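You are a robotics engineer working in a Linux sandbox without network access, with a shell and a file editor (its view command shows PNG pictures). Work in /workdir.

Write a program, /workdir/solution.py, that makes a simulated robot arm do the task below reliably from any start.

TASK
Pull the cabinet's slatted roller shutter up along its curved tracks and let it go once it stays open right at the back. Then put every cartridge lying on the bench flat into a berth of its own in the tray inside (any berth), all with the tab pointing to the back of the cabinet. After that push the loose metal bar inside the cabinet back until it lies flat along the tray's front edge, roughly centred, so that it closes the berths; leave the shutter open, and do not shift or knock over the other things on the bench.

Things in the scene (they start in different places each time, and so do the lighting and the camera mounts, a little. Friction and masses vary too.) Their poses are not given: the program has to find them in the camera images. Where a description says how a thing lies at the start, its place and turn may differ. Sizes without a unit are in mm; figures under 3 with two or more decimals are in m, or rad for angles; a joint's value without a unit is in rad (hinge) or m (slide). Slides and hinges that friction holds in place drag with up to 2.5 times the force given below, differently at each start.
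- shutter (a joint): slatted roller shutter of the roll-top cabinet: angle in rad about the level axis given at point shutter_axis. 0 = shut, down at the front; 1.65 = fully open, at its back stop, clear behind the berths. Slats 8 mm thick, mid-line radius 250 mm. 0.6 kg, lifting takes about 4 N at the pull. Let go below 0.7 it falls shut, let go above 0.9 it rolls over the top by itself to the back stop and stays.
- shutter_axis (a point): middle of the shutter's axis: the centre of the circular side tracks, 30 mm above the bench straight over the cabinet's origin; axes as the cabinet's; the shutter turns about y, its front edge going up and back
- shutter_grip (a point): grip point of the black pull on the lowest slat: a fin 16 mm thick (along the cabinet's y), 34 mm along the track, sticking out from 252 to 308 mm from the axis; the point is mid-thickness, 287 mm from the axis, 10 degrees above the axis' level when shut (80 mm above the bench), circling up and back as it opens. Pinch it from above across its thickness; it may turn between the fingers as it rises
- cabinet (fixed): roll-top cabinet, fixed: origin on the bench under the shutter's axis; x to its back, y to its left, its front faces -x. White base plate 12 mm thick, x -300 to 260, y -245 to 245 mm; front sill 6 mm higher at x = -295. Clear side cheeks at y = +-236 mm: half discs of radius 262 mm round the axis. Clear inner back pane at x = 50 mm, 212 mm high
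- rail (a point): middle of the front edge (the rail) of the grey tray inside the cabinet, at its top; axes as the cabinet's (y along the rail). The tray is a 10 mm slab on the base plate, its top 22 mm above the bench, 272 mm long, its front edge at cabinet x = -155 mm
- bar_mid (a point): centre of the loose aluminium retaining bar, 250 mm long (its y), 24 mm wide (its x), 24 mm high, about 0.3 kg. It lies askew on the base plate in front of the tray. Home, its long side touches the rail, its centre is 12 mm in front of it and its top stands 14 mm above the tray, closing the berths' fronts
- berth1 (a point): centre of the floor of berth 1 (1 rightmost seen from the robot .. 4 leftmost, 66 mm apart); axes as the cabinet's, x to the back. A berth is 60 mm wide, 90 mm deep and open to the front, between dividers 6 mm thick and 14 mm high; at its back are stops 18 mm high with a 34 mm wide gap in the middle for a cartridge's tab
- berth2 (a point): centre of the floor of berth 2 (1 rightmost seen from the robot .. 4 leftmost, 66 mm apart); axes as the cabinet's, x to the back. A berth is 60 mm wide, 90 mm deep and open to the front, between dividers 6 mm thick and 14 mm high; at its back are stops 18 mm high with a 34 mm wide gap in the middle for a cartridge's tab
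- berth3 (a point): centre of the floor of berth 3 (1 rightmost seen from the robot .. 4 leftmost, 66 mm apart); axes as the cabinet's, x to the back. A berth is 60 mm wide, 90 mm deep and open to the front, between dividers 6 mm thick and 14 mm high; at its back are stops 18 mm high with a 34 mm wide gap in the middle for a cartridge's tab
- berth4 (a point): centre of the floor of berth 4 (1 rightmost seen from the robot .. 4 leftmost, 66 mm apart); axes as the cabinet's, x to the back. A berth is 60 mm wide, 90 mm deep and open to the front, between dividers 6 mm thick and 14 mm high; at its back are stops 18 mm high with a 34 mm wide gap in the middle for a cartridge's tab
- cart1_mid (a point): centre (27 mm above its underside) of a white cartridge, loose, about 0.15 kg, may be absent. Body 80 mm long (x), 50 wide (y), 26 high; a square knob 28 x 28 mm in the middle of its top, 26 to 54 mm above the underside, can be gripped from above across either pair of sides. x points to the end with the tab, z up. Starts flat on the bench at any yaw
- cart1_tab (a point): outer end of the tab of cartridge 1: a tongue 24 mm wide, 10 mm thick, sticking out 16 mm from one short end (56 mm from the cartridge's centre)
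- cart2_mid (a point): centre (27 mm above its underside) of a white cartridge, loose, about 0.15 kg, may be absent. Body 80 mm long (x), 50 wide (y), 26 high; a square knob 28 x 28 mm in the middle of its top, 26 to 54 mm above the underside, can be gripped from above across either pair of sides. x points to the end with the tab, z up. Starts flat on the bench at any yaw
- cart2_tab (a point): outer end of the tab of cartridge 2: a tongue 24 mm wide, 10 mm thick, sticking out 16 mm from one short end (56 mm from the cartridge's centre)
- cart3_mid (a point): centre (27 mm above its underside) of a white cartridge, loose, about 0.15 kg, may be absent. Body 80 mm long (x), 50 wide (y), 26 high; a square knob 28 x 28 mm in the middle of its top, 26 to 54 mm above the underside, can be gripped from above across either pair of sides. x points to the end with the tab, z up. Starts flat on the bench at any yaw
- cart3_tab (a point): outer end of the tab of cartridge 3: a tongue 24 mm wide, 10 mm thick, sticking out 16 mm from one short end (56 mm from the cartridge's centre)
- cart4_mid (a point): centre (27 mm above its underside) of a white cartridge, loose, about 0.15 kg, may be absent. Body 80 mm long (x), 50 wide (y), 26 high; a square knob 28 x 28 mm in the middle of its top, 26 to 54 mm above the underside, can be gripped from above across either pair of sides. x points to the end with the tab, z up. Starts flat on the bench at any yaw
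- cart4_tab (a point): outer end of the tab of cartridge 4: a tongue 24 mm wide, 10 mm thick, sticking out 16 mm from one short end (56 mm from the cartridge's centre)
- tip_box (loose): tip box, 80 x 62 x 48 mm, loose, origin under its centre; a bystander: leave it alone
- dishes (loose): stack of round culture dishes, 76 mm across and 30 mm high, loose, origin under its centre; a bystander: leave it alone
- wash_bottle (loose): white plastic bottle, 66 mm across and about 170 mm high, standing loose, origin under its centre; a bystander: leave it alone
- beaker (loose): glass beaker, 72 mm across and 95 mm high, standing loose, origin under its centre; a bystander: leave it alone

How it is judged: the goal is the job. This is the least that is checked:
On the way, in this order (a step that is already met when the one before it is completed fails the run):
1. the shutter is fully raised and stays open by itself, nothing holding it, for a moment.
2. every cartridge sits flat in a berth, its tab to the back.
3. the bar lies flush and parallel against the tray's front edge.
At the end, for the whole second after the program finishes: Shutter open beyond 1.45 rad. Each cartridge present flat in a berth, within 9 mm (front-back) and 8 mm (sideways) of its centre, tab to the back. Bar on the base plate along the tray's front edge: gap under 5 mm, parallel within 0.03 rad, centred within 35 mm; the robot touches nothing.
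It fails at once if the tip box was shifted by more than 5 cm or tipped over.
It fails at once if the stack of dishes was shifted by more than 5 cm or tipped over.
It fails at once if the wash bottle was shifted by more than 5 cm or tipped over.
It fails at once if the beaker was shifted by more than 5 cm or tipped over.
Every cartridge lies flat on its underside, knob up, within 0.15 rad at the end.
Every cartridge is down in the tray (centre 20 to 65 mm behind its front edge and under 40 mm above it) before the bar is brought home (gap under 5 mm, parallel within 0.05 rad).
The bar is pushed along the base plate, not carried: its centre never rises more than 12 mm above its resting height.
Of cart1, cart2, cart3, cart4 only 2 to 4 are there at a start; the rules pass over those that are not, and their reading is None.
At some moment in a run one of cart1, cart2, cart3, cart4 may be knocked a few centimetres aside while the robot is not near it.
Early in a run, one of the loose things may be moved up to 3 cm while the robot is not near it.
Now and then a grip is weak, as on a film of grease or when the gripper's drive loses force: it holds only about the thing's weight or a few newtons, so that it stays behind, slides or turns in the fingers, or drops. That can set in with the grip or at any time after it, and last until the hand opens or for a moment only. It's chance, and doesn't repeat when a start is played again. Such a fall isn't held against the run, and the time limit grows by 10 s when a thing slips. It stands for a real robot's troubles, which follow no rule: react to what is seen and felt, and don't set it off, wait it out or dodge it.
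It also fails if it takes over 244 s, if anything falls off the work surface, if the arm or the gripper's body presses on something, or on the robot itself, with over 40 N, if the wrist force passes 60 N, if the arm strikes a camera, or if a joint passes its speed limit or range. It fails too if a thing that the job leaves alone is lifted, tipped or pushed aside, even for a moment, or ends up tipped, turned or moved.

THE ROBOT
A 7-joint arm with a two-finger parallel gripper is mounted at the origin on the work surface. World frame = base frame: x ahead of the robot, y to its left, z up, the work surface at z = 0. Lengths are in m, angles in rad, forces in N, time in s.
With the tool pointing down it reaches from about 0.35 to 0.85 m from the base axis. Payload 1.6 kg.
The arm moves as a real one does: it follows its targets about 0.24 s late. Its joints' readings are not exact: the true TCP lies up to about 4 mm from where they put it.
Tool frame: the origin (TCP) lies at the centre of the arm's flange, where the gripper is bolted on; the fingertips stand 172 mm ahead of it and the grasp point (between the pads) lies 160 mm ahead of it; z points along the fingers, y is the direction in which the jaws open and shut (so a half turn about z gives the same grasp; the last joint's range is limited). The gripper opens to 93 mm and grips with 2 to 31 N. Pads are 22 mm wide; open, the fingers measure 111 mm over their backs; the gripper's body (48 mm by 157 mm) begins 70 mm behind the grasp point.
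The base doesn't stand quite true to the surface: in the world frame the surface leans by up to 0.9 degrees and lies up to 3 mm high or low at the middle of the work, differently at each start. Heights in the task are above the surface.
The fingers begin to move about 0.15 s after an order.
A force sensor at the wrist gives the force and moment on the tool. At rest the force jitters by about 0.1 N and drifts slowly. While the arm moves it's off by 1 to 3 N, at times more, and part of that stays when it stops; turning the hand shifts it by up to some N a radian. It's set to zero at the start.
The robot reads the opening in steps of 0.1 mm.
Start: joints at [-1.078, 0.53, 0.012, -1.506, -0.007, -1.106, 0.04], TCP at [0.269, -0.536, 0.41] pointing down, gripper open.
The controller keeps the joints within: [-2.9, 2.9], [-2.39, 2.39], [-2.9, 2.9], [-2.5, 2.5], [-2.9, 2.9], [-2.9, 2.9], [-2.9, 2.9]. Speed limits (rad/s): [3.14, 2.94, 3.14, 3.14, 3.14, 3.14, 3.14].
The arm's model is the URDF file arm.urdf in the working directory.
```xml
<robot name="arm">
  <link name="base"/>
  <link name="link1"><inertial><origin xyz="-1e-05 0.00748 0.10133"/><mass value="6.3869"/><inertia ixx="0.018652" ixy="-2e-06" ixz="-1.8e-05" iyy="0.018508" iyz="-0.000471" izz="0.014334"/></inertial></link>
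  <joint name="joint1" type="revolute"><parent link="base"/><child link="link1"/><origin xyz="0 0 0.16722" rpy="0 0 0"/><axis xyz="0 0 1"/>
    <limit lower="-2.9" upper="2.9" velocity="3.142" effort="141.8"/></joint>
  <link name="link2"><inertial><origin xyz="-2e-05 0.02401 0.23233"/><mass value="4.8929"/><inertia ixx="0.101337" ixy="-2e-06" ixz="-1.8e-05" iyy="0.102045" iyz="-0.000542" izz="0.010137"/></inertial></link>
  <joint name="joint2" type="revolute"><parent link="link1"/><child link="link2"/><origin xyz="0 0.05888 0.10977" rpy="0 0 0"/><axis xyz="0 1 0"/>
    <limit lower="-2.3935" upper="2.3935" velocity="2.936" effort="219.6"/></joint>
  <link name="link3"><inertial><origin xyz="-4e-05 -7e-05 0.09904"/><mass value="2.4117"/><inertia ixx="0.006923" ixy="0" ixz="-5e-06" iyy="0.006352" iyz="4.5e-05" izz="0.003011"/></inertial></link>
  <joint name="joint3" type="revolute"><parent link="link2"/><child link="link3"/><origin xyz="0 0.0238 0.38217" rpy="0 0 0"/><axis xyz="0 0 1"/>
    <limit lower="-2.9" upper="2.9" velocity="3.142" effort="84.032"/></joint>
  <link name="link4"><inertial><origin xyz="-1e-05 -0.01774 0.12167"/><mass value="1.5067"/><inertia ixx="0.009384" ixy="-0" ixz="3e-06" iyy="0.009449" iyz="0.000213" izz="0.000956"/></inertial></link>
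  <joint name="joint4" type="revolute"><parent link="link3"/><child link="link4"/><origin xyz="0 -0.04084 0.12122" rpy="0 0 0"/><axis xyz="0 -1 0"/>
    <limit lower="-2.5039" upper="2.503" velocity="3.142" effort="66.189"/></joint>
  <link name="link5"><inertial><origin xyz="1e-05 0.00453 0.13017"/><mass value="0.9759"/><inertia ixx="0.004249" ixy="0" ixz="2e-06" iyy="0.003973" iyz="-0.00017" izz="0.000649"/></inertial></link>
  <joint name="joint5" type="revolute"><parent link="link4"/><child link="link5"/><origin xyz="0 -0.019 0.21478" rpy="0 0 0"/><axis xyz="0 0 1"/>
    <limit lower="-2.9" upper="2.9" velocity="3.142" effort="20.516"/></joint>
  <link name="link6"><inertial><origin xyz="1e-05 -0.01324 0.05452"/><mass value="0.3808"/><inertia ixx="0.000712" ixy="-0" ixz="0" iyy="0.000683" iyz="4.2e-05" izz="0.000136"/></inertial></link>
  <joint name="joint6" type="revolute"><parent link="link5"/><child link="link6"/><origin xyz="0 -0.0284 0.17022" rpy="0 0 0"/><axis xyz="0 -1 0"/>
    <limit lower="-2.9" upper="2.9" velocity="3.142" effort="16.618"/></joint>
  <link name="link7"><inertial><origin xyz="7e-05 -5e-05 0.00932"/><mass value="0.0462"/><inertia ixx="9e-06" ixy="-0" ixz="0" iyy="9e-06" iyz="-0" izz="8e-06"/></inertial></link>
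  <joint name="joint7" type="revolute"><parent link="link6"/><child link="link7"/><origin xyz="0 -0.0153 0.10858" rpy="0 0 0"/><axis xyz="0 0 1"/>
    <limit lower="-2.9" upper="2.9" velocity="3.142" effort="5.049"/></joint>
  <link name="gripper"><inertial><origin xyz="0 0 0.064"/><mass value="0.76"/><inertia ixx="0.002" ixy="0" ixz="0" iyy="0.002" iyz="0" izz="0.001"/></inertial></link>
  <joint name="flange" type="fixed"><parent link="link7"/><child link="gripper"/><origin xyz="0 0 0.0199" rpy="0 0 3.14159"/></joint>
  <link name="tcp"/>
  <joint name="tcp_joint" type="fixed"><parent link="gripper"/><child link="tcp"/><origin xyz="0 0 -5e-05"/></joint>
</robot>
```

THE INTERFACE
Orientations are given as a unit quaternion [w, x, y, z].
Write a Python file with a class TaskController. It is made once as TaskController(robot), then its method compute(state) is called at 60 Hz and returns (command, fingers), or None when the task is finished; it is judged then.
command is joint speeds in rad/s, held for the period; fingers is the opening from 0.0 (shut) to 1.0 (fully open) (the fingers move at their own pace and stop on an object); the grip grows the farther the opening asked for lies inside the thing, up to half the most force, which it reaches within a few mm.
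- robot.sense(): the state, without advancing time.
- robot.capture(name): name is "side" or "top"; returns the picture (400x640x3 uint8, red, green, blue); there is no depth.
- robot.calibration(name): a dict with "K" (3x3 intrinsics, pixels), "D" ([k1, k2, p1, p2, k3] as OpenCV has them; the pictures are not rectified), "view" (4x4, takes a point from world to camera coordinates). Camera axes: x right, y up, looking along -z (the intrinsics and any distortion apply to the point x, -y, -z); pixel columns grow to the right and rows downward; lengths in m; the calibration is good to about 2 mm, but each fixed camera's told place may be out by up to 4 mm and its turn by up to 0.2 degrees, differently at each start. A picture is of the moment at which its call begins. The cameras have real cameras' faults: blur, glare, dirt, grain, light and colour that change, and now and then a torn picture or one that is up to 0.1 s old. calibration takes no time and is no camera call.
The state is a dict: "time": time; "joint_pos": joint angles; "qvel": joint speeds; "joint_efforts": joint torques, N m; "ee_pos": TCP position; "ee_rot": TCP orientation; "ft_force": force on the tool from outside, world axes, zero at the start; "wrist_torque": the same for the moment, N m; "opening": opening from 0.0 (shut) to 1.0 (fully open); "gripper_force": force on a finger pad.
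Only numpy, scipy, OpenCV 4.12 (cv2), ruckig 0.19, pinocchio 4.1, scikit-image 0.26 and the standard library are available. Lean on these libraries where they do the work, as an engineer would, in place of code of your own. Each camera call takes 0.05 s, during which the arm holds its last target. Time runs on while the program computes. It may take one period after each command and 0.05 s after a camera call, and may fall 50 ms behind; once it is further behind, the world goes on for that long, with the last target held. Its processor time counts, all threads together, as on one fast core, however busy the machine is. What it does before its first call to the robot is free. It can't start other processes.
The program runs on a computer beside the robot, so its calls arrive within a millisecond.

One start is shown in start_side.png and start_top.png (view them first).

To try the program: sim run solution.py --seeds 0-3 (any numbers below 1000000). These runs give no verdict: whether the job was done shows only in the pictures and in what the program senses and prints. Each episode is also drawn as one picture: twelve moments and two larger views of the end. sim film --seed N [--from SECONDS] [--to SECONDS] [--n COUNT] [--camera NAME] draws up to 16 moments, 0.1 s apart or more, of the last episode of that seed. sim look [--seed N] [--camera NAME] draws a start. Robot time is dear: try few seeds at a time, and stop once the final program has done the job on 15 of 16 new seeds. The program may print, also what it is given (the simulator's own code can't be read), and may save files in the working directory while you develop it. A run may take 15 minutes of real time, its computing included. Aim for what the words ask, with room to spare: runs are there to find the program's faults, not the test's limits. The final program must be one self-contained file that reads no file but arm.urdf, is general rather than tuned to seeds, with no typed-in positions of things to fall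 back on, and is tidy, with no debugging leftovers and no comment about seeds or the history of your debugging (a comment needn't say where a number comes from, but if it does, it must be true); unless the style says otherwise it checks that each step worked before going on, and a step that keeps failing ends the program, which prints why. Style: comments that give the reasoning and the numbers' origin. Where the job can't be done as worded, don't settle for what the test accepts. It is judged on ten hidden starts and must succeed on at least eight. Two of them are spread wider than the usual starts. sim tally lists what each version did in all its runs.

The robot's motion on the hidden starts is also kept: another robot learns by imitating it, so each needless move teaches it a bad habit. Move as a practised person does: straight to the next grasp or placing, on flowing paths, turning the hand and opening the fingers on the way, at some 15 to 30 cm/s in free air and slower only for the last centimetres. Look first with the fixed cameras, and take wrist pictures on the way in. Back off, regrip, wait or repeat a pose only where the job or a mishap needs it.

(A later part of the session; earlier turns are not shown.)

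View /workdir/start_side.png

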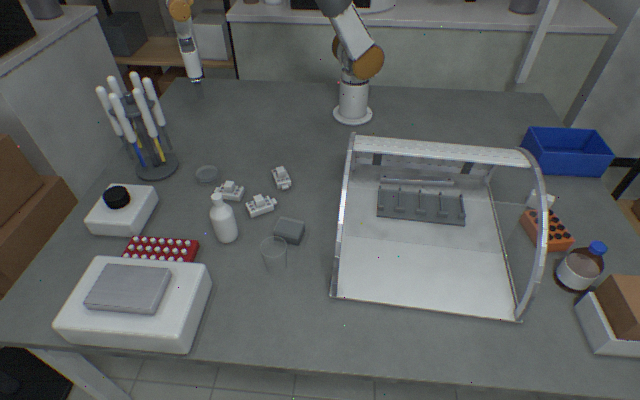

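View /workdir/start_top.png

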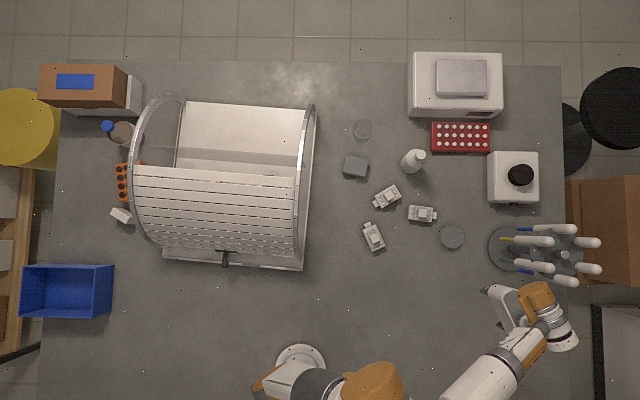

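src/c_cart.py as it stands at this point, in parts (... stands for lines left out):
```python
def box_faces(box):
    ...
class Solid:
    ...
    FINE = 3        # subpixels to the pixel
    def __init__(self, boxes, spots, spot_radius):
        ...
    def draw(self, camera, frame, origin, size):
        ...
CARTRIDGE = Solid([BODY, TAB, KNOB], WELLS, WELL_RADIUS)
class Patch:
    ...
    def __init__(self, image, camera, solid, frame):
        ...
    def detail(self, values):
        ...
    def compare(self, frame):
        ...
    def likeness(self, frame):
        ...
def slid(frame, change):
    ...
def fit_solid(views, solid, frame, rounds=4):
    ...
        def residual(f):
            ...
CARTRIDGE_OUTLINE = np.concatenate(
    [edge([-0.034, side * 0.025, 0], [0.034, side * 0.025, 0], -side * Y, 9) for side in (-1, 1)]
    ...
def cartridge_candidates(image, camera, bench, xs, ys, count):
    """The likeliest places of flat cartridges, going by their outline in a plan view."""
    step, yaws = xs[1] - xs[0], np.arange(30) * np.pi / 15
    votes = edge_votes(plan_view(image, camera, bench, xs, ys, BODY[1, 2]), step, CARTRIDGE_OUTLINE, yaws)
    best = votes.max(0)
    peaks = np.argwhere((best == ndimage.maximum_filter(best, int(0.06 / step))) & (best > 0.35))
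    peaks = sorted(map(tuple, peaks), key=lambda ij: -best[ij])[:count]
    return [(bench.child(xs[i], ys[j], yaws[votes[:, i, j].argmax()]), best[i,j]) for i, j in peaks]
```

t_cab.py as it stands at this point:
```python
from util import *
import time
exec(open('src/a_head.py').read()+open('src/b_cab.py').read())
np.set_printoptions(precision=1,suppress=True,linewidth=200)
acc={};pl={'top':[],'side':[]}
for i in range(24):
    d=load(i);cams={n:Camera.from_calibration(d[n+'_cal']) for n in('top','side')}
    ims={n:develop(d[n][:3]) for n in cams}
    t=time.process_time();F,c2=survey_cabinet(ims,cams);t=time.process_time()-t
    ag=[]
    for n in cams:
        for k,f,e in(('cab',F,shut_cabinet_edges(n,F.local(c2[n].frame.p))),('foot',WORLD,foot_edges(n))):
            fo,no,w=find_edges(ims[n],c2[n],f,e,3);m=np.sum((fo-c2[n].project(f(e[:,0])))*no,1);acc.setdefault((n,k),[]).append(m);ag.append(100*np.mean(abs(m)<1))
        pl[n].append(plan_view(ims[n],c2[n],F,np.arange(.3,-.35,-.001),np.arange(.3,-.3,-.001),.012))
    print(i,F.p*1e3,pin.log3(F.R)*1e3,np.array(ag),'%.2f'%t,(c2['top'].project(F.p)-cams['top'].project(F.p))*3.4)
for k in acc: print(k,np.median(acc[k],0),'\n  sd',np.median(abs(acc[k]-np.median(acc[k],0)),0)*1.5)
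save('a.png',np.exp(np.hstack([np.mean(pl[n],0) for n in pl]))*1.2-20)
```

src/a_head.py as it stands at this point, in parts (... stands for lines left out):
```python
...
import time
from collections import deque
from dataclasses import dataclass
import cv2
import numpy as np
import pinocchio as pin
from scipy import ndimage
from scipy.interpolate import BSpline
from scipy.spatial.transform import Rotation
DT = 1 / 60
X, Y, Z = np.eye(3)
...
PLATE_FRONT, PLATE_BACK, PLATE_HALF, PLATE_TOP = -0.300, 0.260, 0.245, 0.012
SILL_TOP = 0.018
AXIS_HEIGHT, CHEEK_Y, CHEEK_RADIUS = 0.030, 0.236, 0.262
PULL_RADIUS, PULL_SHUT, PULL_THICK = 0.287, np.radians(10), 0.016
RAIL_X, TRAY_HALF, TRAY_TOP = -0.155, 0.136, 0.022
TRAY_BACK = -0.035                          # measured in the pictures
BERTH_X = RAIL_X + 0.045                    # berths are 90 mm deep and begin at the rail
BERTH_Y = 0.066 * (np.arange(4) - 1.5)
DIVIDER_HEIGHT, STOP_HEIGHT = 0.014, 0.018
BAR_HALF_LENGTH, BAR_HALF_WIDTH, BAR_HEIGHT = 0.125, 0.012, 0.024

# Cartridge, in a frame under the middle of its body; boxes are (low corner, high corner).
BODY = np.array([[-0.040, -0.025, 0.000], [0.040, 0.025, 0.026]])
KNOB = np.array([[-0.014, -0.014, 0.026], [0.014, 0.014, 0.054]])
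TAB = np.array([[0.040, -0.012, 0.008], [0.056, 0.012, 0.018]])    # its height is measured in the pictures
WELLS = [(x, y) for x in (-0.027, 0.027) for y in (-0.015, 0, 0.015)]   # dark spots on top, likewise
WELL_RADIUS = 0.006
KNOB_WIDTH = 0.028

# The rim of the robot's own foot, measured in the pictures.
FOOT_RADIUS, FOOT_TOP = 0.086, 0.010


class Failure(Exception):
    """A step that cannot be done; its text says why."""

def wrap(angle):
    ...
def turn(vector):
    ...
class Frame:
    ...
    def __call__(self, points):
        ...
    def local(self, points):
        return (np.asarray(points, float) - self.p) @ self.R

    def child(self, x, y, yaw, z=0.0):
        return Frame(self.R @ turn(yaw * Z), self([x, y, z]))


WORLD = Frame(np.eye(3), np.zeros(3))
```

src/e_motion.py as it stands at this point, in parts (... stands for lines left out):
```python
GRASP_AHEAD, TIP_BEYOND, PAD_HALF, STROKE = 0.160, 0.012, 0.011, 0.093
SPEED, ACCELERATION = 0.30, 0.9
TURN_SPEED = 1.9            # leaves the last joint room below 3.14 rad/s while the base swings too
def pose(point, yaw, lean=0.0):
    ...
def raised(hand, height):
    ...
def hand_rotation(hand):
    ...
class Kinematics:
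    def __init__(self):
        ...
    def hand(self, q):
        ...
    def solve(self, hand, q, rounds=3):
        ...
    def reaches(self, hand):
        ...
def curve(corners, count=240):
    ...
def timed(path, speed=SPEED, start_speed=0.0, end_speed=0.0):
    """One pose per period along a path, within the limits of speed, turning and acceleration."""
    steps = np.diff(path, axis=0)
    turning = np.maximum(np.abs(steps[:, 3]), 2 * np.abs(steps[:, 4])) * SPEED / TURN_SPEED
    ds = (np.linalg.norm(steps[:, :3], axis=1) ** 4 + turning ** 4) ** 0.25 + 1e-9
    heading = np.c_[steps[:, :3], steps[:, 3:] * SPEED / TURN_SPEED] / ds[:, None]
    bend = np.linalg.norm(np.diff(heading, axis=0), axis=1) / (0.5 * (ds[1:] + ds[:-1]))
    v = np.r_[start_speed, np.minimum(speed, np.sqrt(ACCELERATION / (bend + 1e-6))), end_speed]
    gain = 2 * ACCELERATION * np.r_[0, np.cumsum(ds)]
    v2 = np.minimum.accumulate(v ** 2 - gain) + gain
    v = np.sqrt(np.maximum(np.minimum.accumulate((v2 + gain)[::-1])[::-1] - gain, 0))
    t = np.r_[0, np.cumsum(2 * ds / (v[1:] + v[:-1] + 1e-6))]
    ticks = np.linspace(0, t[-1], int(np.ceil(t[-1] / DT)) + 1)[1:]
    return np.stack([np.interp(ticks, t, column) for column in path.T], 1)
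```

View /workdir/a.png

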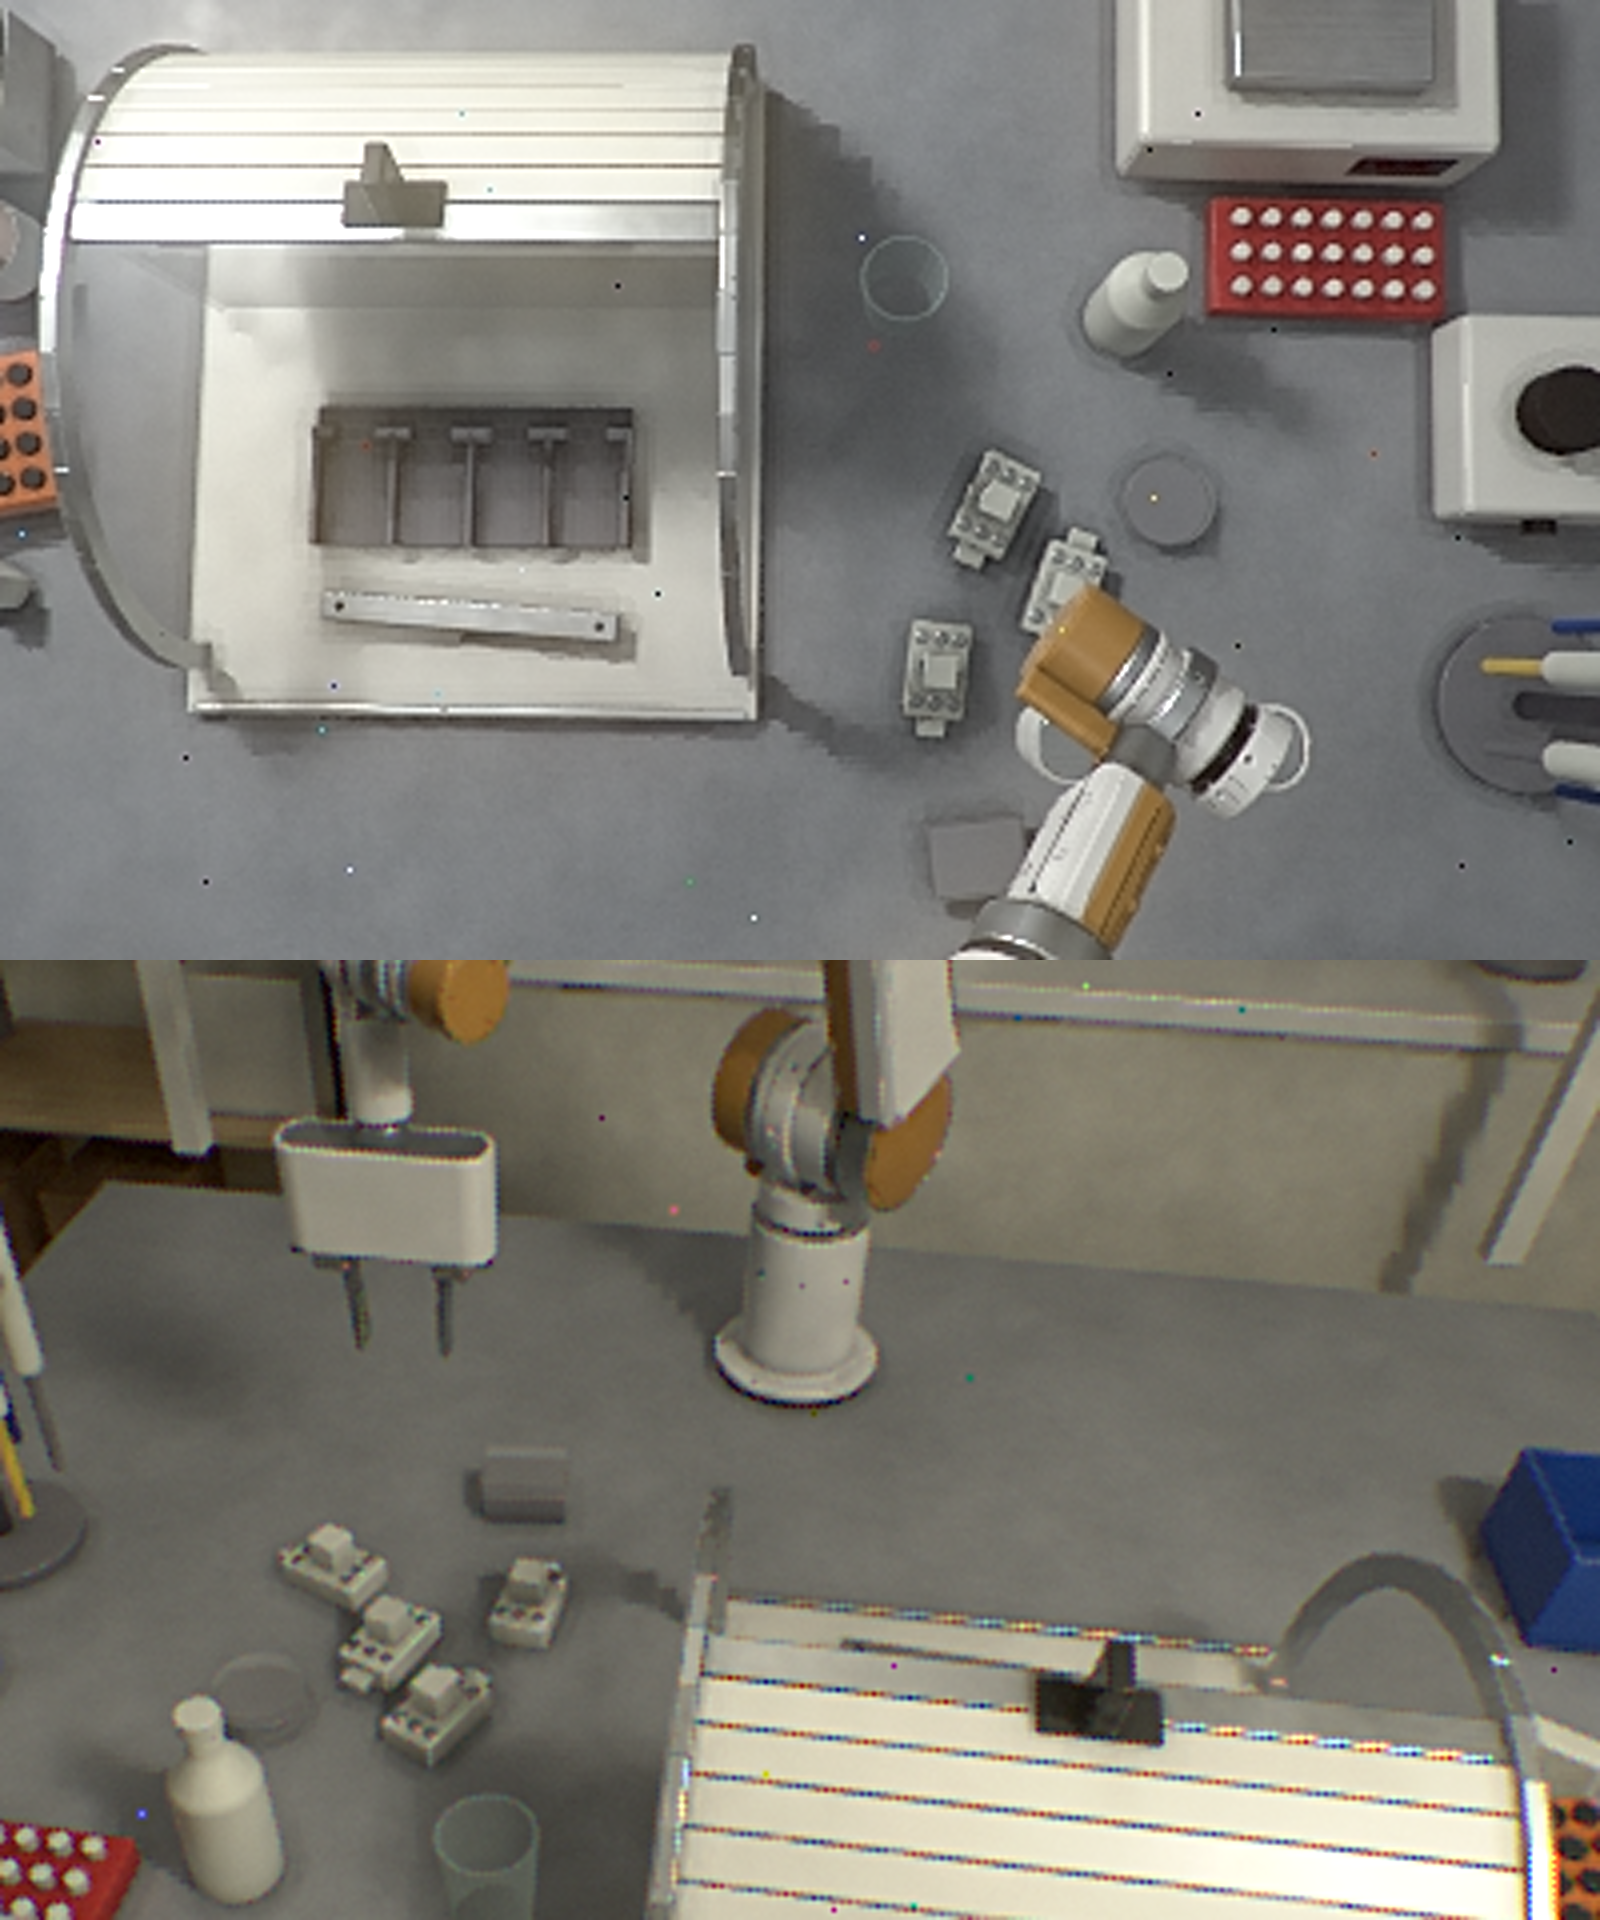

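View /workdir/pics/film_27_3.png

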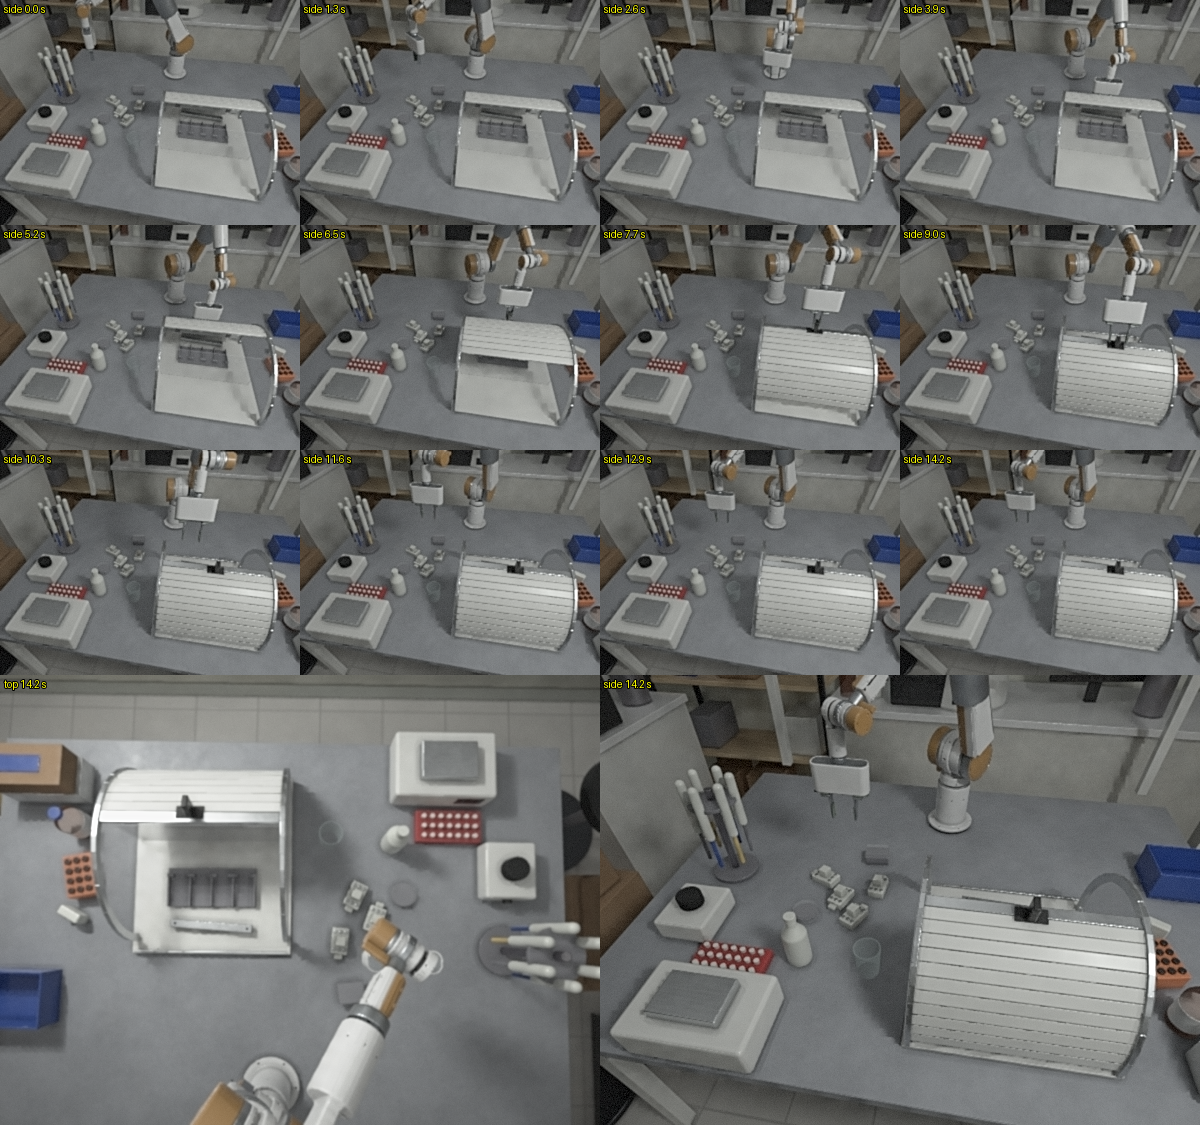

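```bash
cd /workdir; python3 - <<'E'
s=open('src/c_cart.py').read()
s=s.replace("best[i,j])","best[i, j])")
open('src/c_cart.py','w').write(s)
s=open('src/a_head.py').read()
s=s.replace("\n# Cartridge, in","BAR_HOLES = 0.113                           # two dark holes, this far from its middle in the pictures\n\n# Cartridge, in")
s=s.replace("# The rim of","""# Wash bottle's (height, radius); the shoulder and the neck are measured in the pictures.
BOTTLE = np.array([[0.0, 0.033], [0.115, 0.033], [0.145, 0.014], [0.175, 0.014]])

# The rim of""")
open('src/a_head.py','w').write(s)
E
cat > src/d_things.py <<'E'

def find_cartridges(image, camera, bench, xs, ys):
    """Frames of the cartridges lying flat in a part of the bench."""
    found = []
    for guess, outline in cartridge_candidates(image, camera, bench, xs, ys, 6):
        if outline < 0.7:
            break
        frame, (likeness,) = fit_solid([(image, camera)], CARTRIDGE, guess)
        turned = frame.child(0, 0, np.pi)
        if Patch(image, camera, CARTRIDGE, turned).likeness(turned) > likeness - 0.12:
            other, (other_likeness,) = fit_solid([(image, camera)], CARTRIDGE, turned)
            if other_likeness > likeness:
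                frame, likeness = other, other_likeness
        if outline + likeness > 1.22:       # measured: cartridges score over 1.4, other things up to 1.1
            found.append(frame)
    return found


def contrast(image, camera, bright, dark):
    """Near 1 where the points `bright` are clearly brighter than the points `dark`, near -1 if darker."""
    return np.tanh((sample(image, camera.project(bright)) - sample(image, camera.project(dark))) / 0.2)


def find_bottle(views, bench, xs, ys):
    """Foot of the white bottle, the one loose thing tall enough to meet the gripper's body, by its
    silhouette in both views."""
    feet = bench(np.stack([*np.meshgrid(xs, ys, indexing="ij"), np.zeros((len(xs), len(ys)))], -1))
    score = 0
    for image, camera in views:
        across = np.cross(feet - camera.frame.p, Z)
        across /= np.linalg.norm(across, axis=-1, keepdims=True)
        for height in (0.03, 0.065, 0.1, 0.16):
            radius, axis = np.interp(height, *BOTTLE.T), feet + height * Z
            score = score + np.minimum(*[contrast(image, camera, axis + side * (radius - 0.006) * across,
                                                  axis + side * (radius + 0.006) * across) for side in (-1, 1)])
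    return feet[np.unravel_index(score.argmax(), score.shape)]


def find_shutter(image, camera, cabinet):
    """The shutter's opening: the place on the track where the black pull and its foot show best."""
    angles = np.linspace(0, 1.65, 111)
    score = 0
    for radius, inside, outside, lead in ((0.258, 0.026, 0.046, -0.04), (0.258, 0.026, 0.046, 0.04),
                                          (0.3, 0.0, 0.022, 0.0)):      # the foot measures 70 by 30 mm
        middle = np.array([[pull_point(a + lead, radius)] for a in angles])
        sides = np.array([Y, -Y])
        score = score + contrast(image / 2, camera, cabinet(middle + outside * sides),
                                 cabinet(middle + inside * sides)).min(1)
    return angles[ndimage.gaussian_filter1d(score, 1.5, mode="nearest").argmax()]


def refit_tray(image, camera, cabinet):
    """The cabinet's frame, shifted to where this camera sees the tray."""
    edges = tray_edges(cabinet.local(camera.frame.p))
    change, agreement = fit_edges(lambda v: [(image, camera, cabinet.child(*v), edges)],
                                  np.zeros(3), [0.002, 0.002, 0.003], (2, 1.5))
    return change, agreement


def find_bar(image, camera, cabinet):
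    """The bar's (x, y, yaw) in the cabinet, or None. The metal may be lighter or darker than the
    plate, so its two dark holes lead, backed by edges of either sign along its sides."""
    step = 0.001
    xs, ys = np.arange(-0.33, -0.11, step), np.arange(-0.23, 0.23, step)
    plan = plan_view(image, camera, cabinet, xs, ys, PLATE_TOP + BAR_HEIGHT)
    smooth = cv2.GaussianBlur(plan, (0, 0), 1.5)
    ring = np.rint([8 * turn(a * Z)[:2, 0] for a in np.arange(8) * np.pi / 4]).astype(int)
    around = np.sort([np.roll(smooth, shift, (0, 1)) for shift in ring], 0)[1:4].mean(0)
    hole = np.tanh((around - smooth) / 0.4)
    side = np.tanh(np.abs(np.gradient(smooth, axis=0)) / 0.02)

    def shifted(values, point):
        i, j = np.rint(point[:2] / step).astype(int)
        return values[50 + i:len(xs) - 50 + i, 130 + j:len(ys) - 130 + j]

    best = (-np.inf,)
    for yaw in np.arange(-0.36, 0.361, 0.008):
        R = turn(yaw * Z)
        holes = [shifted(hole, R @ [0, y, 0]) for y in (-BAR_HOLES, BAR_HOLES)]
        sides = sum(shifted(side, R @ [x, y, 0]) for x in (-BAR_HALF_WIDTH, BAR_HALF_WIDTH)
                    for y in np.linspace(-0.1, 0.1, 9)) / 18
        score = (sum(holes) + np.minimum(*holes)) / 3 + 0.5 * sides
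        i, j = np.unravel_index(score.argmax(), score.shape)
        best = max(best, (score[i, j], xs[i + 50], ys[j + 130], yaw))
    find_bar.score = best[0]
    return np.array(best[1:]) if best[0] > 0.45 else None

E
cat >> src/e_motion.py <<'E'

def rectangle(low, high, z):
    """Points round a level rectangle, about 15 mm apart."""
    corners = np.array([[low[0], low[1], z], [high[0], low[1], z], [high[0], high[1], z], [low[0], high[1], z]])
    return np.concatenate([np.linspace(a, b, int(np.linalg.norm(b - a) / 0.015) + 1, endpoint=False)
                           for a, b in zip(corners, np.roll(corners, -1, 0))])


GRIP_HEIGHT = 0.045         # leaves the fingertips 7 mm above the cartridge's body
KNOB_OPENING = 0.048        # 10 mm to spare on either side of the knob
EMPTY_HAND = np.concatenate([rectangle([-0.024, -0.079], [0.024, 0.079], 0.070),
                             rectangle([-PAD_HALF, -0.033], [PAD_HALF, 0.033], -TIP_BEYOND)])
LOADED_HAND = np.concatenate([EMPTY_HAND, rectangle([-0.05, -0.05], [0.05, 0.05], -GRIP_HEIGHT)])


class Planner:
    """Paths that rise, pass the cabinet's cheek and the bottle, and come straight down."""
    TRAVEL_HEIGHT = 0.16    # a carried cartridge clears the beaker (95 mm) by 20 mm
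    UPRIGHT = 0.04          # straight rise and descent, clear of neighbours and dividers
    INNER_REACH = 0.31      # closer to the base, the elbow nears its limit at travel height

    def __init__(self, cabinet):
        self.cabinet = cabinet
        self.bottle = None

    def clearance(self, hands, shape):
        """Least distance of the hand's outline from the cheeks, the back pane and the bottle, for each pose."""
        turns = Rotation.from_euler("ZY", hands[:, 3:] * [1, -1]).as_matrix()
        points = hands[:, None, :3] + shape @ turns.transpose(0, 2, 1)
        x, y, z = np.moveaxis(self.cabinet.local(points), -1, 0)
        # The tracks stand about 8 mm proud of the cheeks in the pictures.
        outside = np.maximum(np.hypot(x, z - AXIS_HEIGHT) - CHEEK_RADIUS - 0.008, 0)
        beside = np.abs(y) - CHEEK_Y
        gap = np.minimum(np.hypot(outside, np.maximum(np.abs(beside) - 0.008, 0)),
                         np.sqrt(outside ** 2 + np.maximum(beside, 0) ** 2 + np.maximum(0.02 - x, 0) ** 2))
        if self.bottle is not None:
            offset = points - self.bottle
            out = np.hypot(offset[..., 0], offset[..., 1]) - np.interp(offset[..., 2], *BOTTLE.T)
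            gap = np.minimum(gap, np.maximum(out, offset[..., 2] - BOTTLE[-1, 0]))
        return gap.min(1)

    def through(self, start, vias, goal, height, count):
        ends = []
        for hand in (start, goal):
            rise = max(self.cabinet.p[2] + height - hand[2], 0.03)
            ends.append([hand[:3] + up * Z for up in (0, min(self.UPRIGHT, rise / 3), rise)])
        middle = curve([*ends[0][1:], *vias, *ends[1][:0:-1]], count)
        along = np.r_[0, np.cumsum(np.linalg.norm(np.diff(middle, axis=0), axis=1))]
        lead = min(0.03, along[-1] / 4)     # the hand turns only once it is well up
        u = np.clip((along - lead) / (along[-1] - 2 * lead), 0, 1)[:, None]
        middle = np.c_[middle, start[3:] + u * u * (3 - 2 * u) * (goal[3:] - start[3:])]
        return np.concatenate([np.linspace(start, middle[0], count // 10)[:-1], middle,
                               np.linspace(middle[-1], goal, count // 10)[1:]])

    def route(self, start, goal, shape=EMPTY_HAND):
        """The shortest clear path, direct or through a gate outside the cheek's rim. A load is kept low,
        so that it has not far to fall."""
        options = [([], self.TRAVEL_HEIGHT + extra) for extra in (0, 0.1, 0.2)]
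        y0, y1 = self.cabinet.local([start[:3], goal[:3]])[:, 1]
        for cheek in (-CHEEK_Y, CHEEK_Y):
            if min(y0, y1) - 0.05 < cheek < max(y0, y1) + 0.05:
                posts = np.outer(cheek + np.sign(y1 - y0) * np.array([-0.07, 0.07]), Y)
                for height in (self.TRAVEL_HEIGHT, 0.2, 0.24, 0.28, 0.32, 0.36):
                    for radius in (0.31, 0.335, 0.36, 0.385):
                        gate = [-np.sqrt(max(radius ** 2 - (height - AXIS_HEIGHT) ** 2, 0)), 0, height]
                        options.append((self.cabinet(gate + posts), (height + self.TRAVEL_HEIGHT) / 2))

        def cost(option):
            path = self.through(start, option[0], goal, option[1], 50)
            along = np.r_[0, np.cumsum(np.linalg.norm(np.diff(path[:, :3], axis=0), axis=1))]
            gap = self.clearance(path, shape)
            wanted = np.minimum(0.02, np.minimum(gap[0] + 0.05 * along, gap[-1] + 0.05 * (along[-1] - along)))
            reach = np.hypot(path[:, 0], path[:, 1])
            cramped = min(self.INNER_REACH, reach[0], reach[-1]) - reach.min()
            return (along[-1] + (1.5 if shape is LOADED_HAND else 0) * path[:, 2].max()
                    + 100 * max((wanted - gap).max(), 0) + 30 * max(cramped, 0))

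        vias, height = min(options, key=cost)
        return self.through(start, vias, goal, height, 300)

E
cat > src/f_job.py <<'E'

# ---------------------------------------------------------------------------------------------
# The job
# ---------------------------------------------------------------------------------------------

class TaskController:
    def __init__(self, robot):
        cv2.setNumThreads(1)
        self.robot = robot
        self.arm = Kinematics()
        self.forces = deque(maxlen=3)
        self.job = self.run()

    def compute(self, state):
        self.state = state
        self.forces.append(state["ft_force"])
        try:
            return next(self.job, None)
        except Failure as failure:
            print(f"Stopped: {failure}.")
            return None

    def run(self):
        self.joints = np.array(self.state["joint_pos"])     # the targets, which the arm trails
        self.target = self.arm.hand(self.joints)
        self.jaws = STROKE
        self.survey()
        yield from self.open_shutter()
        yield from self.load_tray()
        yield from self.close_berths()

    # ----- Senses -----

    @property
    def hand(self):
        return self.arm.hand(np.asarray(self.state["joint_pos"]))

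    @property
    def force(self):
        return np.mean(self.forces, 0)

    @property
    def opening(self):
        return self.state["opening"] * STROKE

    def look(self, name, shots=1):
        return develop([self.robot.capture(name) for _ in range(shots)]), self.cameras[name]

    def survey(self):
        self.cameras = {n: Camera.from_calibration(self.robot.calibration(n)) for n in ("top", "side")}
        images = {n: self.look(n, 2)[0] for n in self.cameras}
        self.cabinet, self.cameras = survey_cabinet(images, self.cameras)
        self.yaw = heading(self.cabinet)
        self.bench = self.cabinet.child(*self.cabinet.local([0, 0, 0])[:2], -self.yaw)
        self.planner = Planner(self.cabinet)
        self.planner.bottle = find_bottle([(images[n], c) for n, c in self.cameras.items()], self.bench,
                                          *self.bench_grid(0.007))
        self.arm_offset = np.zeros(3)       # where the arm reads the cabinet to be, less where it is seen
        self.filled = set()
        self.bar = None

    def bench_grid(self, step):
        """The bench within the arm's reach."""
        return np.arange(0.15, 0.92, step), np.arange(-0.7, 0.7, step)

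    def in_cabinet(self, point, yaw=0.0, lean=0.0):
        return pose(self.cabinet(point + self.arm_offset), self.yaw + yaw, lean)

    # ----- Moves -----

    def command(self, target):
        self.target = target
        speeds = (self.arm.solve(target, self.joints) - self.joints) / DT
        speeds /= max(1, np.abs(speeds).max() / 2.8)        # the slowest joint's limit is 2.94 rad/s
        self.joints = self.joints + speeds * DT
        return speeds, self.jaws / STROKE

    def follow(self, poses, stop=lambda: False):
        """Play timed poses; returns True if `stop` cut them short."""
        for target in poses:
            if stop():
                return True
            yield self.command(target)
        return False

    def hold(self, done, seconds):
        """Keep the target until `done`, at most so long; returns whether it came true."""
        return (yield from self.follow([self.target] * int(seconds / DT), done))

    def arrived(self, within):
        return np.linalg.norm(self.hand[:3] - self.target[:3]) < within

    def set_jaws(self, opening):
        """Order the fingers; they take about 0.3 s, which is when the cameras are read."""
        self.jaws = opening
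        yield self.command(self.target)

    def stand_back(self):
        """After a mishap: go in front of the cabinet, where the arm hides neither tray nor bench."""
        x = max(-0.36, self.cabinet.local([0, 0, 0])[0] + 0.26)
        yield from self.follow(timed(self.planner.route(self.target, self.in_cabinet([x, 0.05, 0.17]))))
        yield from self.hold(lambda: self.arrived(0.01), 1.0)

    # ----- Shutter -----

    def pull_pose(self, angle):
        """Hand on the pull. Far back the hand leans, just enough to keep the elbow from stretching."""
        return self.in_cabinet(pull_point(angle), lean=self.pull_lean * (angle / self.PULL_END) ** 2)

    PULL_END = 1.62         # 9 mm short of the back stop, so that the arm never presses on it

    def open_shutter(self):
        end = self.cabinet(pull_point(self.PULL_END)) + 0.04 * (X + Z)
        self.pull_lean = next((a for a in np.arange(0, 0.8, 0.1) if self.arm.reaches(pose(end, self.yaw, a))), 0.8)
        angle = 0.0
        for _ in range(5):
            lost_at = yield from self.pull_shutter(angle)
            if lost_at is None:
                return
            print(f"The pull slipped from the fingers at {lost_at:.2f} rad.")
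            if angle + 0.02 < lost_at < 0.6:
                angle = 0.0                 # from so low it falls shut
                continue
            yield from self.stand_back()
            angle = find_shutter(*self.look("top", 3), self.cabinet)
            if angle > 1.5:
                return
        raise Failure("the shutter would not open")

    def pull_shutter(self, angle):
        """Take the pull at `angle` and lead it to the back. Returns the angle at which it was lost, if so."""
        self.jaws = KNOB_OPENING
        yield from self.follow(timed(self.planner.route(self.target, self.pull_pose(angle))))
        yield from self.hold(lambda: self.arrived(0.012), 1.0)
        self.jaws = 0.0
        yield from self.hold(lambda: self.opening < PULL_THICK + 0.004, 0.7)
        track = []

        def lost():
            # The arm is soft (about 2 N/mm measured), so the pull draws it into the cabinet's mid-plane;
            # what the fingers are held apart by adds to that.
            x, y, z = self.cabinet.local(self.hand[:3])
            pried = max(self.opening - PULL_THICK, 0) / 2 * np.sign(self.force @ self.cabinet.R[:, 1])
            track.append((np.arctan2(z - AXIS_HEIGHT, -x) - PULL_SHUT, y + pried))
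            return self.opening < PULL_THICK / 2 or np.linalg.norm(self.force) > 40

        arc = np.array([self.pull_pose(a) for a in np.linspace(angle, self.PULL_END, 120)])
        slipped = yield from self.follow(timed(arc, 0.2), lost)
        if not slipped:
            yield from self.hold(lambda: self.arrived(0.012), 0.5)
            angles, sideways = np.transpose(track)
            low = (angles > 0.05) & (angles < 0.6)          # the part of the arc nearest the tray's height
            if low.any():
                self.arm_offset = np.median(sideways[low]) * Y
        yield from self.set_jaws(KNOB_OPENING)
        if slipped:
            yield from self.hold(self.released, 0.6)
            return track[-1][0]
        return None

    def released(self):
        return self.opening > self.jaws - 0.012

    # ----- Cartridges -----

    def look_at_bench(self):
        top = self.look("top", 2)
        xs, ys = self.bench_grid(0.003)
        found = find_cartridges(*top, self.bench, xs, ys[ys < self.cabinet.p[1] - 0.15])
        self.side_before = self.look("side")
        near = np.arange(-0.045, 0.046, 0.003)
        x, y, _ = self.bench.local(self.planner.bottle)
        self.planner.bottle = find_bottle([top, self.side_before], self.bench, x + near, y + near)
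        return found

    def look_at_tray(self):
        image, camera = self.look("top", 2)
        for berth in sorted(self.filled):
            guess = self.cabinet.child(BERTH_X, BERTH_Y[berth], 0, TRAY_TOP)
            frame, (likeness,) = fit_solid([(image, camera)], CARTRIDGE, guess)
            self.note('berth', berth, guess.local(frame.p)*1e3, wrap(heading(frame)-self.yaw), likeness)
        self.bar = find_bar(image, camera, self.cabinet)
        self.note('bar', self.bar if self.bar is None else self.bar*1e3, find_bar.score, 'shutter', find_shutter(image, camera, self.cabinet))

    def choose_grip(self, cartridge, berth):
        """Hand poses for taking a cartridge and for setting it down. The jaws centre it along their
        own axis, so a grip across its width suits the berth's 5 mm of side play best."""
        options = []
        for quarter in range(4):
            for take_turns in (-1, 0, 1):
                for put_turns in (-1, 0):
                    take = pose(cartridge([0, 0, GRIP_HEIGHT]), heading(cartridge) + (quarter / 2 + 2 * take_turns) * np.pi)
                    put = self.in_cabinet([BERTH_X - 0.001, BERTH_Y[berth], TRAY_TOP + GRIP_HEIGHT],
                                          (quarter / 2 + 2 * put_turns) * np.pi)
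                    gap = self.planner.clearance(take[None], EMPTY_HAND)[0]
                    cost = (abs(take[3] - self.target[3]) + abs(put[3] - take[3]) + 0.3 * abs(put[3] - self.yaw)
                            + 5 * (quarter % 2) + 1500 * max(0.015 - gap, 0))
                    options.append((cost, take, put))
        for _, take, put in sorted(options, key=lambda option: option[0]):
            if self.arm.reaches(take) and self.arm.reaches(put):
                return take, put
        raise Failure("a cartridge lies out of reach")

    def load_tray(self):
        for _ in range(12):
            loose = self.look_at_bench()
            self.note('loose', [np.r_[f.p*1e3, heading(f)] for f in loose], 'bottle', self.planner.bottle*1e3, 'off', self.arm_offset*1e3)
            if not loose:
                return
            # Front ones first and far berths first: the load then passes over no other cartridge.
            cartridge = min(loose, key=lambda frame: self.cabinet.local(frame.p)[0])
            berth = [b for b in range(4) if b not in self.filled][:len(loose)][-1]
            take, put = self.choose_grip(cartridge, berth)
            if (yield from self.take(cartridge, take)) and (yield from self.put(put)):
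                self.filled.add(berth)
            else:
                self.jaws = KNOB_OPENING
                yield from self.stand_back()
        raise Failure("the cartridges would not all go into the tray")

    def take(self, cartridge, grip):
        poses = timed(self.planner.route(self.target, grip))
        yield from self.hold(self.released, 0.6)
        yield from self.follow(poses)
        yield from self.hold(lambda: self.arrived(0.008), 1.0)
        self.note('take', self.force, grip)
        yield from self.set_jaws(0.0)
        self.look_at_tray()
        yield from self.hold(lambda: self.opening < KNOB_WIDTH + 0.003, 0.6)
        return abs(self.opening - KNOB_WIDTH) < 0.004

    def put(self, place):
        def dropped():
            return self.opening < KNOB_WIDTH - 0.008

        above = raised(place, 0.006)
        if (yield from self.follow(timed(self.planner.route(self.target, above, LOADED_HAND), end_speed=0.03), dropped)):
            print("A cartridge slipped from the fingers.")
            self.note('drop', self.cabinet.local(self.hand[:3])*1e3)
            return False
        free = self.force[2]
        down = timed(np.linspace(above, raised(place, -0.012), 40), 0.03, start_speed=0.03)
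        t = yield from self.follow(down, lambda: self.force[2] > free + 3.5)
        self.note('put', t, (self.hand - place)[:3]*1e3, free, self.force)
        self.target = raised(place, self.hand[2] - place[2] - 0.001)
        yield from self.set_jaws(KNOB_OPENING)
        return True

    # ----- Bar -----

    def close_berths(self):
        x, y, yaw = self.bar
        height = PLATE_TOP + TIP_BEYOND + 0.009
        behind = BAR_HALF_WIDTH + PAD_HALF
        flip = np.pi * np.round((self.target[3] - self.yaw) / np.pi)
        start = self.in_cabinet(WORLD.child(x, y, yaw)([-behind - 0.012, 0, height]), yaw + flip)
        poses = timed(self.planner.through(self.target, [], start, 0.12, 200))
        yield from self.hold(self.released, 0.6)
        yield from self.follow(poses[:len(poses) // 2])
        self.jaws = STROKE
        yield from self.follow(poses[len(poses) // 2:])
        self.look_at_tray()
        yield from self.hold(lambda: self.arrived(0.006), 1.0)
        home = self.in_cabinet([RAIL_X - BAR_HALF_WIDTH - behind, y, height], flip)
        near = self.in_cabinet([RAIL_X - BAR_HALF_WIDTH - behind - 0.005, y, height], flip)
        far = self.in_cabinet([RAIL_X - BAR_HALF_WIDTH - behind + 0.015, y, height], flip)
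        free = self.force
        yield from self.follow(timed(np.linspace(start, near, 50), 0.08, end_speed=0.025))
        t = yield from self.follow(timed(np.linspace(near, far, 50), 0.025, start_speed=0.025), lambda: (free - self.force)[0] > 9)
        self.note('push', t, (self.hand - home)[:3]*1e3, self.force - free)
        yield from self.follow(timed(curve([self.hand, self.in_cabinet([-0.23, y, height], flip), self.in_cabinet([-0.29, y, 0.09], flip)])))
        yield from self.hold(lambda: self.arrived(0.01), 1.0)
        self.look_at_tray()

    def note(self, *a):
        pass
E
python3 - <<'E'
s=open('/workdir/src/a_head.py').read()
s=s.replace("WORLD = Frame(np.eye(3), np.zeros(3))\n","WORLD = Frame(np.eye(3), np.zeros(3))\n\n\ndef heading(frame):\n    return np.arctan2(frame.R[1, 0], frame.R[0, 0])\n")
open('/workdir/src/a_head.py','w').write(s)
s=open('/workdir/src/e_motion.py').read()
s=s.replace("    heading = np.c_","    tangent = np.c_").replace("np.diff(heading,","np.diff(tangent,")
open('/workdir/src/e_motion.py','w').write(s)
E
cat > devtail.py <<'E'

import pickle, time, traceback
np.set_printoptions(precision=2,suppress=True,linewidth=220)
_Base=TaskController
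class _R:
    def __init__(s,r,o): s.r=r;s.o=o
    def calibration(s,n): return s.r.calibration(n)
    def sense(s): return s.r.sense()
    def capture(s,n):
        p=s.r.capture(n);s.o.pics.append((s.o.state['time'],n,p));return p
class TaskController(_Base):
    def __init__(s,r):
        s.pics=[];s.log=[];super().__init__(_R(r,s));s.fn='data/r_%d.pkl'%time.time_ns();print(s.fn)
    def note(s,*a): print('%.1f'%s.state['time'],*[('%.2f'%x if isinstance(x,(float,np.floating)) else x) for x in a])
    def compute(s,st):
        try: c=super().compute(st)
        except Exception: print(traceback.format_exc());c=None
        s.log.append((st,s.target,s.jaws))
        if c is None:
            pickle.dump(dict(log=s.log,pics=s.pics,cab=(s.cabinet.R,s.cabinet.p),cams={n:(k.K,k.D,k.frame.R,k.frame.p) for n,k in s.cameras.items()}),open(s.fn,'wb'))
        return c
E
cat > go.sh <<'E'
#!/bin/bash
cd /workdir; cat src/[a-z]_*.py > solution.py; cat solution.py devtail.py $2 > dev.py
sim run dev.py --seeds $1 > run.log; cat run.log >> all.log
python3 - <<'P'
import re,os
t=open('run.log').read()
for s,f in re.findall(r'seed (\d+): .*?(data/r_\d+.pkl)',t,re.S):
    if os.path.exists(f): os.rename(f,'data/run%s.pkl'%s)
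P
grep -v 'data/r_\|printed:' run.log | sed 's/(forces smoothed.*limit)//'
E
chmod +x go.sh; time ./go.sh 0-1
```

```text
seed 0: ran (41.84 s, 0.31 s of it while the program computed)
  peaks : {'wrist_N': 32.16, 'joint_speed': 0.41}
    6.6 loose [array([ 614.81, -372.98,    0.54,   -3.13]), array([ 478.73, -445.18,    1.25,   -1.72]), array([ 589.5 , -203.62,    1.56,   -1.3 ]), array([ 349.17, -294.17,    3.  ,   -1.35])] bottle [ 710.02 -322.03    0.05] off [-0.   -1.15 -0.  ]
    10.1 take [ 0.61  0.14 -0.98] [ 0.35 -0.29  0.05 -1.35  0.  ]
    10.2 bar [-210.   17.   48.] 1.07 shutter 1.65
    13.8 put True [ 0.34 -0.6   6.81] -1.39 [-3.96 -1.24 11.3 ]
    13.8 loose [array([ 614.74, -372.85,    0.54,   -3.13]), array([ 478.6 , -445.47,    1.27,   -1.71]), array([ 589.51, -203.51,    1.56,   -1.31])] bottle [ 713.02 -325.03    0.01] off [-0.   -1.15 -0.  ]
    17.6 take [ 0.19  0.34 -1.06] [ 0.48 -0.45  0.05 -1.71  0.  ]
    17.6 berth 3 [-0.18 -1.21  0.  ] -0.00 0.48
    17.6 bar [-210.   17.   48.] 1.05 shutter 1.65
    21.7 put True [ 0.59 -0.3   5.44] -1.56 [-1.83 -0.79  4.27]
    21.7 loose [array([ 614.84, -372.89,    0.54,   -3.12]), array([ 589.6 , -203.69,    1.56,   -1.31])] bottle [ 710.02 -322.03    0.05] off [-0.   -1.15 -0.  ]
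    25.0 take [-0.16 -0.21 -0.87] [ 0.59 -0.2   0.05 -1.31  0.  ]
    25.1 berth 2 [ 2.98 -1.2   0.03] -0.00 0.60
    25.1 berth 3 [-0.1  -1.51  0.01] -0.00 0.48
    25.1 bar [-210.   17.   48.] 1.04 shutter 1.65
    28.8 put True [1.12 0.02 3.58] -2.26 [-2.63 -1.17  6.56]
    28.8 loose [array([ 614.91, -373.24,    0.54,   -3.13])] bottle [ 713.02 -322.03    0.03] off [-0.   -1.15 -0.  ]
    32.4 take [-0.69 -0.48 -1.06] [ 0.62 -0.37  0.05  0.01  0.  ]
    32.4 berth 1 [ 1.29 -0.27  0.01] -0.02 0.52
    32.4 berth 2 [ 3.04 -1.31  0.03] -0.01 0.60
    32.4 berth 3 [-0.13 -1.54  0.01] -0.00 0.45
    32.4 bar [-210.   17.   48.] 1.04 shutter 1.65
    36.5 put True [ 1.36 -0.56  3.11] -1.29 [-0.89 -1.92  9.04]
    36.5 loose [] bottle [ 713.02 -322.03    0.03] off [-0.   -1.15 -0.  ]
    38.1 berth 0 [ 1.04 -1.33  0.01] -0.00 0.50
    38.1 berth 1 [ 1.84 -0.31  0.02] -0.01 0.60
    38.1 berth 2 [ 3.   -1.27  0.03] -0.01 0.60
    38.1 berth 3 [-0.2  -1.55  0.  ] -0.00 0.45
    38.1 bar [-163.  -21.  -80.] 0.78 shutter 1.65
    39.5 push True [-0.26 -0.55 -0.08] [-9.28  1.01  9.93]
    40.4 berth 0 [ 0.85 -1.35  0.01] -0.01 0.45
    40.4 berth 1 [ 0.   -0.42  0.  ] -0.01 0.48
    40.4 berth 2 [ 1.75 -1.23  0.02] -0.01 0.53
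    40.4 berth 3 [ 0.04 -1.52  0.01] 0.00 0.45
    40.4 bar [-167.   16.    0.] 1.02 shutter 1.65
seed 1: ran (41.3 s, 0.2 s of it while the program computed)
  peaks : {'wrist_N': 30.25, 'joint_speed': 0.47}
    6.7 loose [array([ 442.44, -309.99,    2.81,    1.08]), array([ 543.75, -375.05,    1.25,   -0.97]), array([ 586.93, -160.76,   -0.06,   -1.33])] bottle [ 731.07 -321.98   -2.08] off [-0.   -1.87 -0.  ]
    10.2 take [0.13 0.56 0.19] [ 0.44 -0.31  0.05  1.08  0.  ]
    10.2 bar [-213.   -3.  -16.] 1.02 shutter 1.65
    14.1 put True [0.57 0.01 4.55] -1.65 [0.02 0.74 2.47]
    14.1 loose [array([ 586.82, -161.  ,   -0.06,   -1.32]), array([ 543.75, -375.08,    1.25,   -0.98])] bottle [ 731.07 -321.98   -2.08] off [-0.   -1.87 -0.  ]
    17.8 take [ 0.16  0.25 -0.63] [ 0.54 -0.37  0.05 -0.98  0.  ]
    17.8 berth 2 [-4.19 -0.47 -0.07] -0.00 0.49
    17.8 bar [-213.   -3.  -16.] 1.01 shutter 1.65
    A cartridge slipped from the fingers.
    18.5 drop [-164.81 -611.88   73.41]
    21.5 loose [array([ 586.6 , -160.99,   -0.11,   -1.32]), array([ 542.1 , -369.47,    1.25,   -0.97])] bottle [ 734.07 -321.98   -2.13] off [-0.   -1.87 -0.  ]
    24.9 take [ 0.31  0.4  -0.86] [ 0.54 -0.37  0.05 -0.97  0.  ]
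    24.9 berth 2 [-4.23 -0.45 -0.07] -0.00 0.48
    24.9 bar [-213.   -3.  -16.] 1.01 shutter 1.65
    29.0 put True [ 0.87 -0.15  3.23] -1.27 [-0.72 -0.21 11.75]
    29.0 loose [array([ 587.23, -160.83,   -0.06,   -1.33])] bottle [ 731.07 -321.98   -2.08] off [-0.   -1.87 -0.  ]
    32.2 take [-0.41 -0.3  -0.39] [ 0.59 -0.16  0.04 -1.33  0.  ]
    32.2 berth 1 [ 1.56 -1.04  0.03] -0.01 0.49
    32.2 berth 2 [-4.44 -0.71 -0.08] -0.00 0.49
    32.2 bar [-213.   -3.  -16.] 0.96 shutter 1.65
    35.9 put True [1.16 0.02 2.79] -1.37 [-0.35  0.01  8.11]
    35.9 loose [] bottle [ 731.07 -321.98   -2.08] off [-0.   -1.87 -0.  ]
    37.5 berth 0 [ 0.34 -1.17  0.  ] 0.00 0.59
    37.5 berth 1 [ 0.04 -1.68 -0.  ] -0.00 0.56
    37.5 berth 2 [-4.04 -1.15 -0.07] 0.01 0.48
    37.5 bar [-237.   56.   24.] 0.91 shutter 1.65
    39.0 push True [ 1.04 -0.1  -0.17] [-9.4   1.18  8.54]
    39.8 berth 0 [ 0.72 -1.44  0.01] 0.00 0.52
    39.8 berth 1 [ 0.49 -1.97  0.01] 0.00 0.51
    39.8 berth 2 [-4.02 -0.77 -0.07] -0.00 0.53
    39.8 bar [-167.   -3.    0.] 1.03 shutter 1.65
seed 0 drawn, picture: /workdir/pics/film_29_0.png
seed 1 drawn, picture: /workdir/pics/film_29_1.png
2 run

real	0m58.370s
user	0m0.100s
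sys	0m0.018s
```

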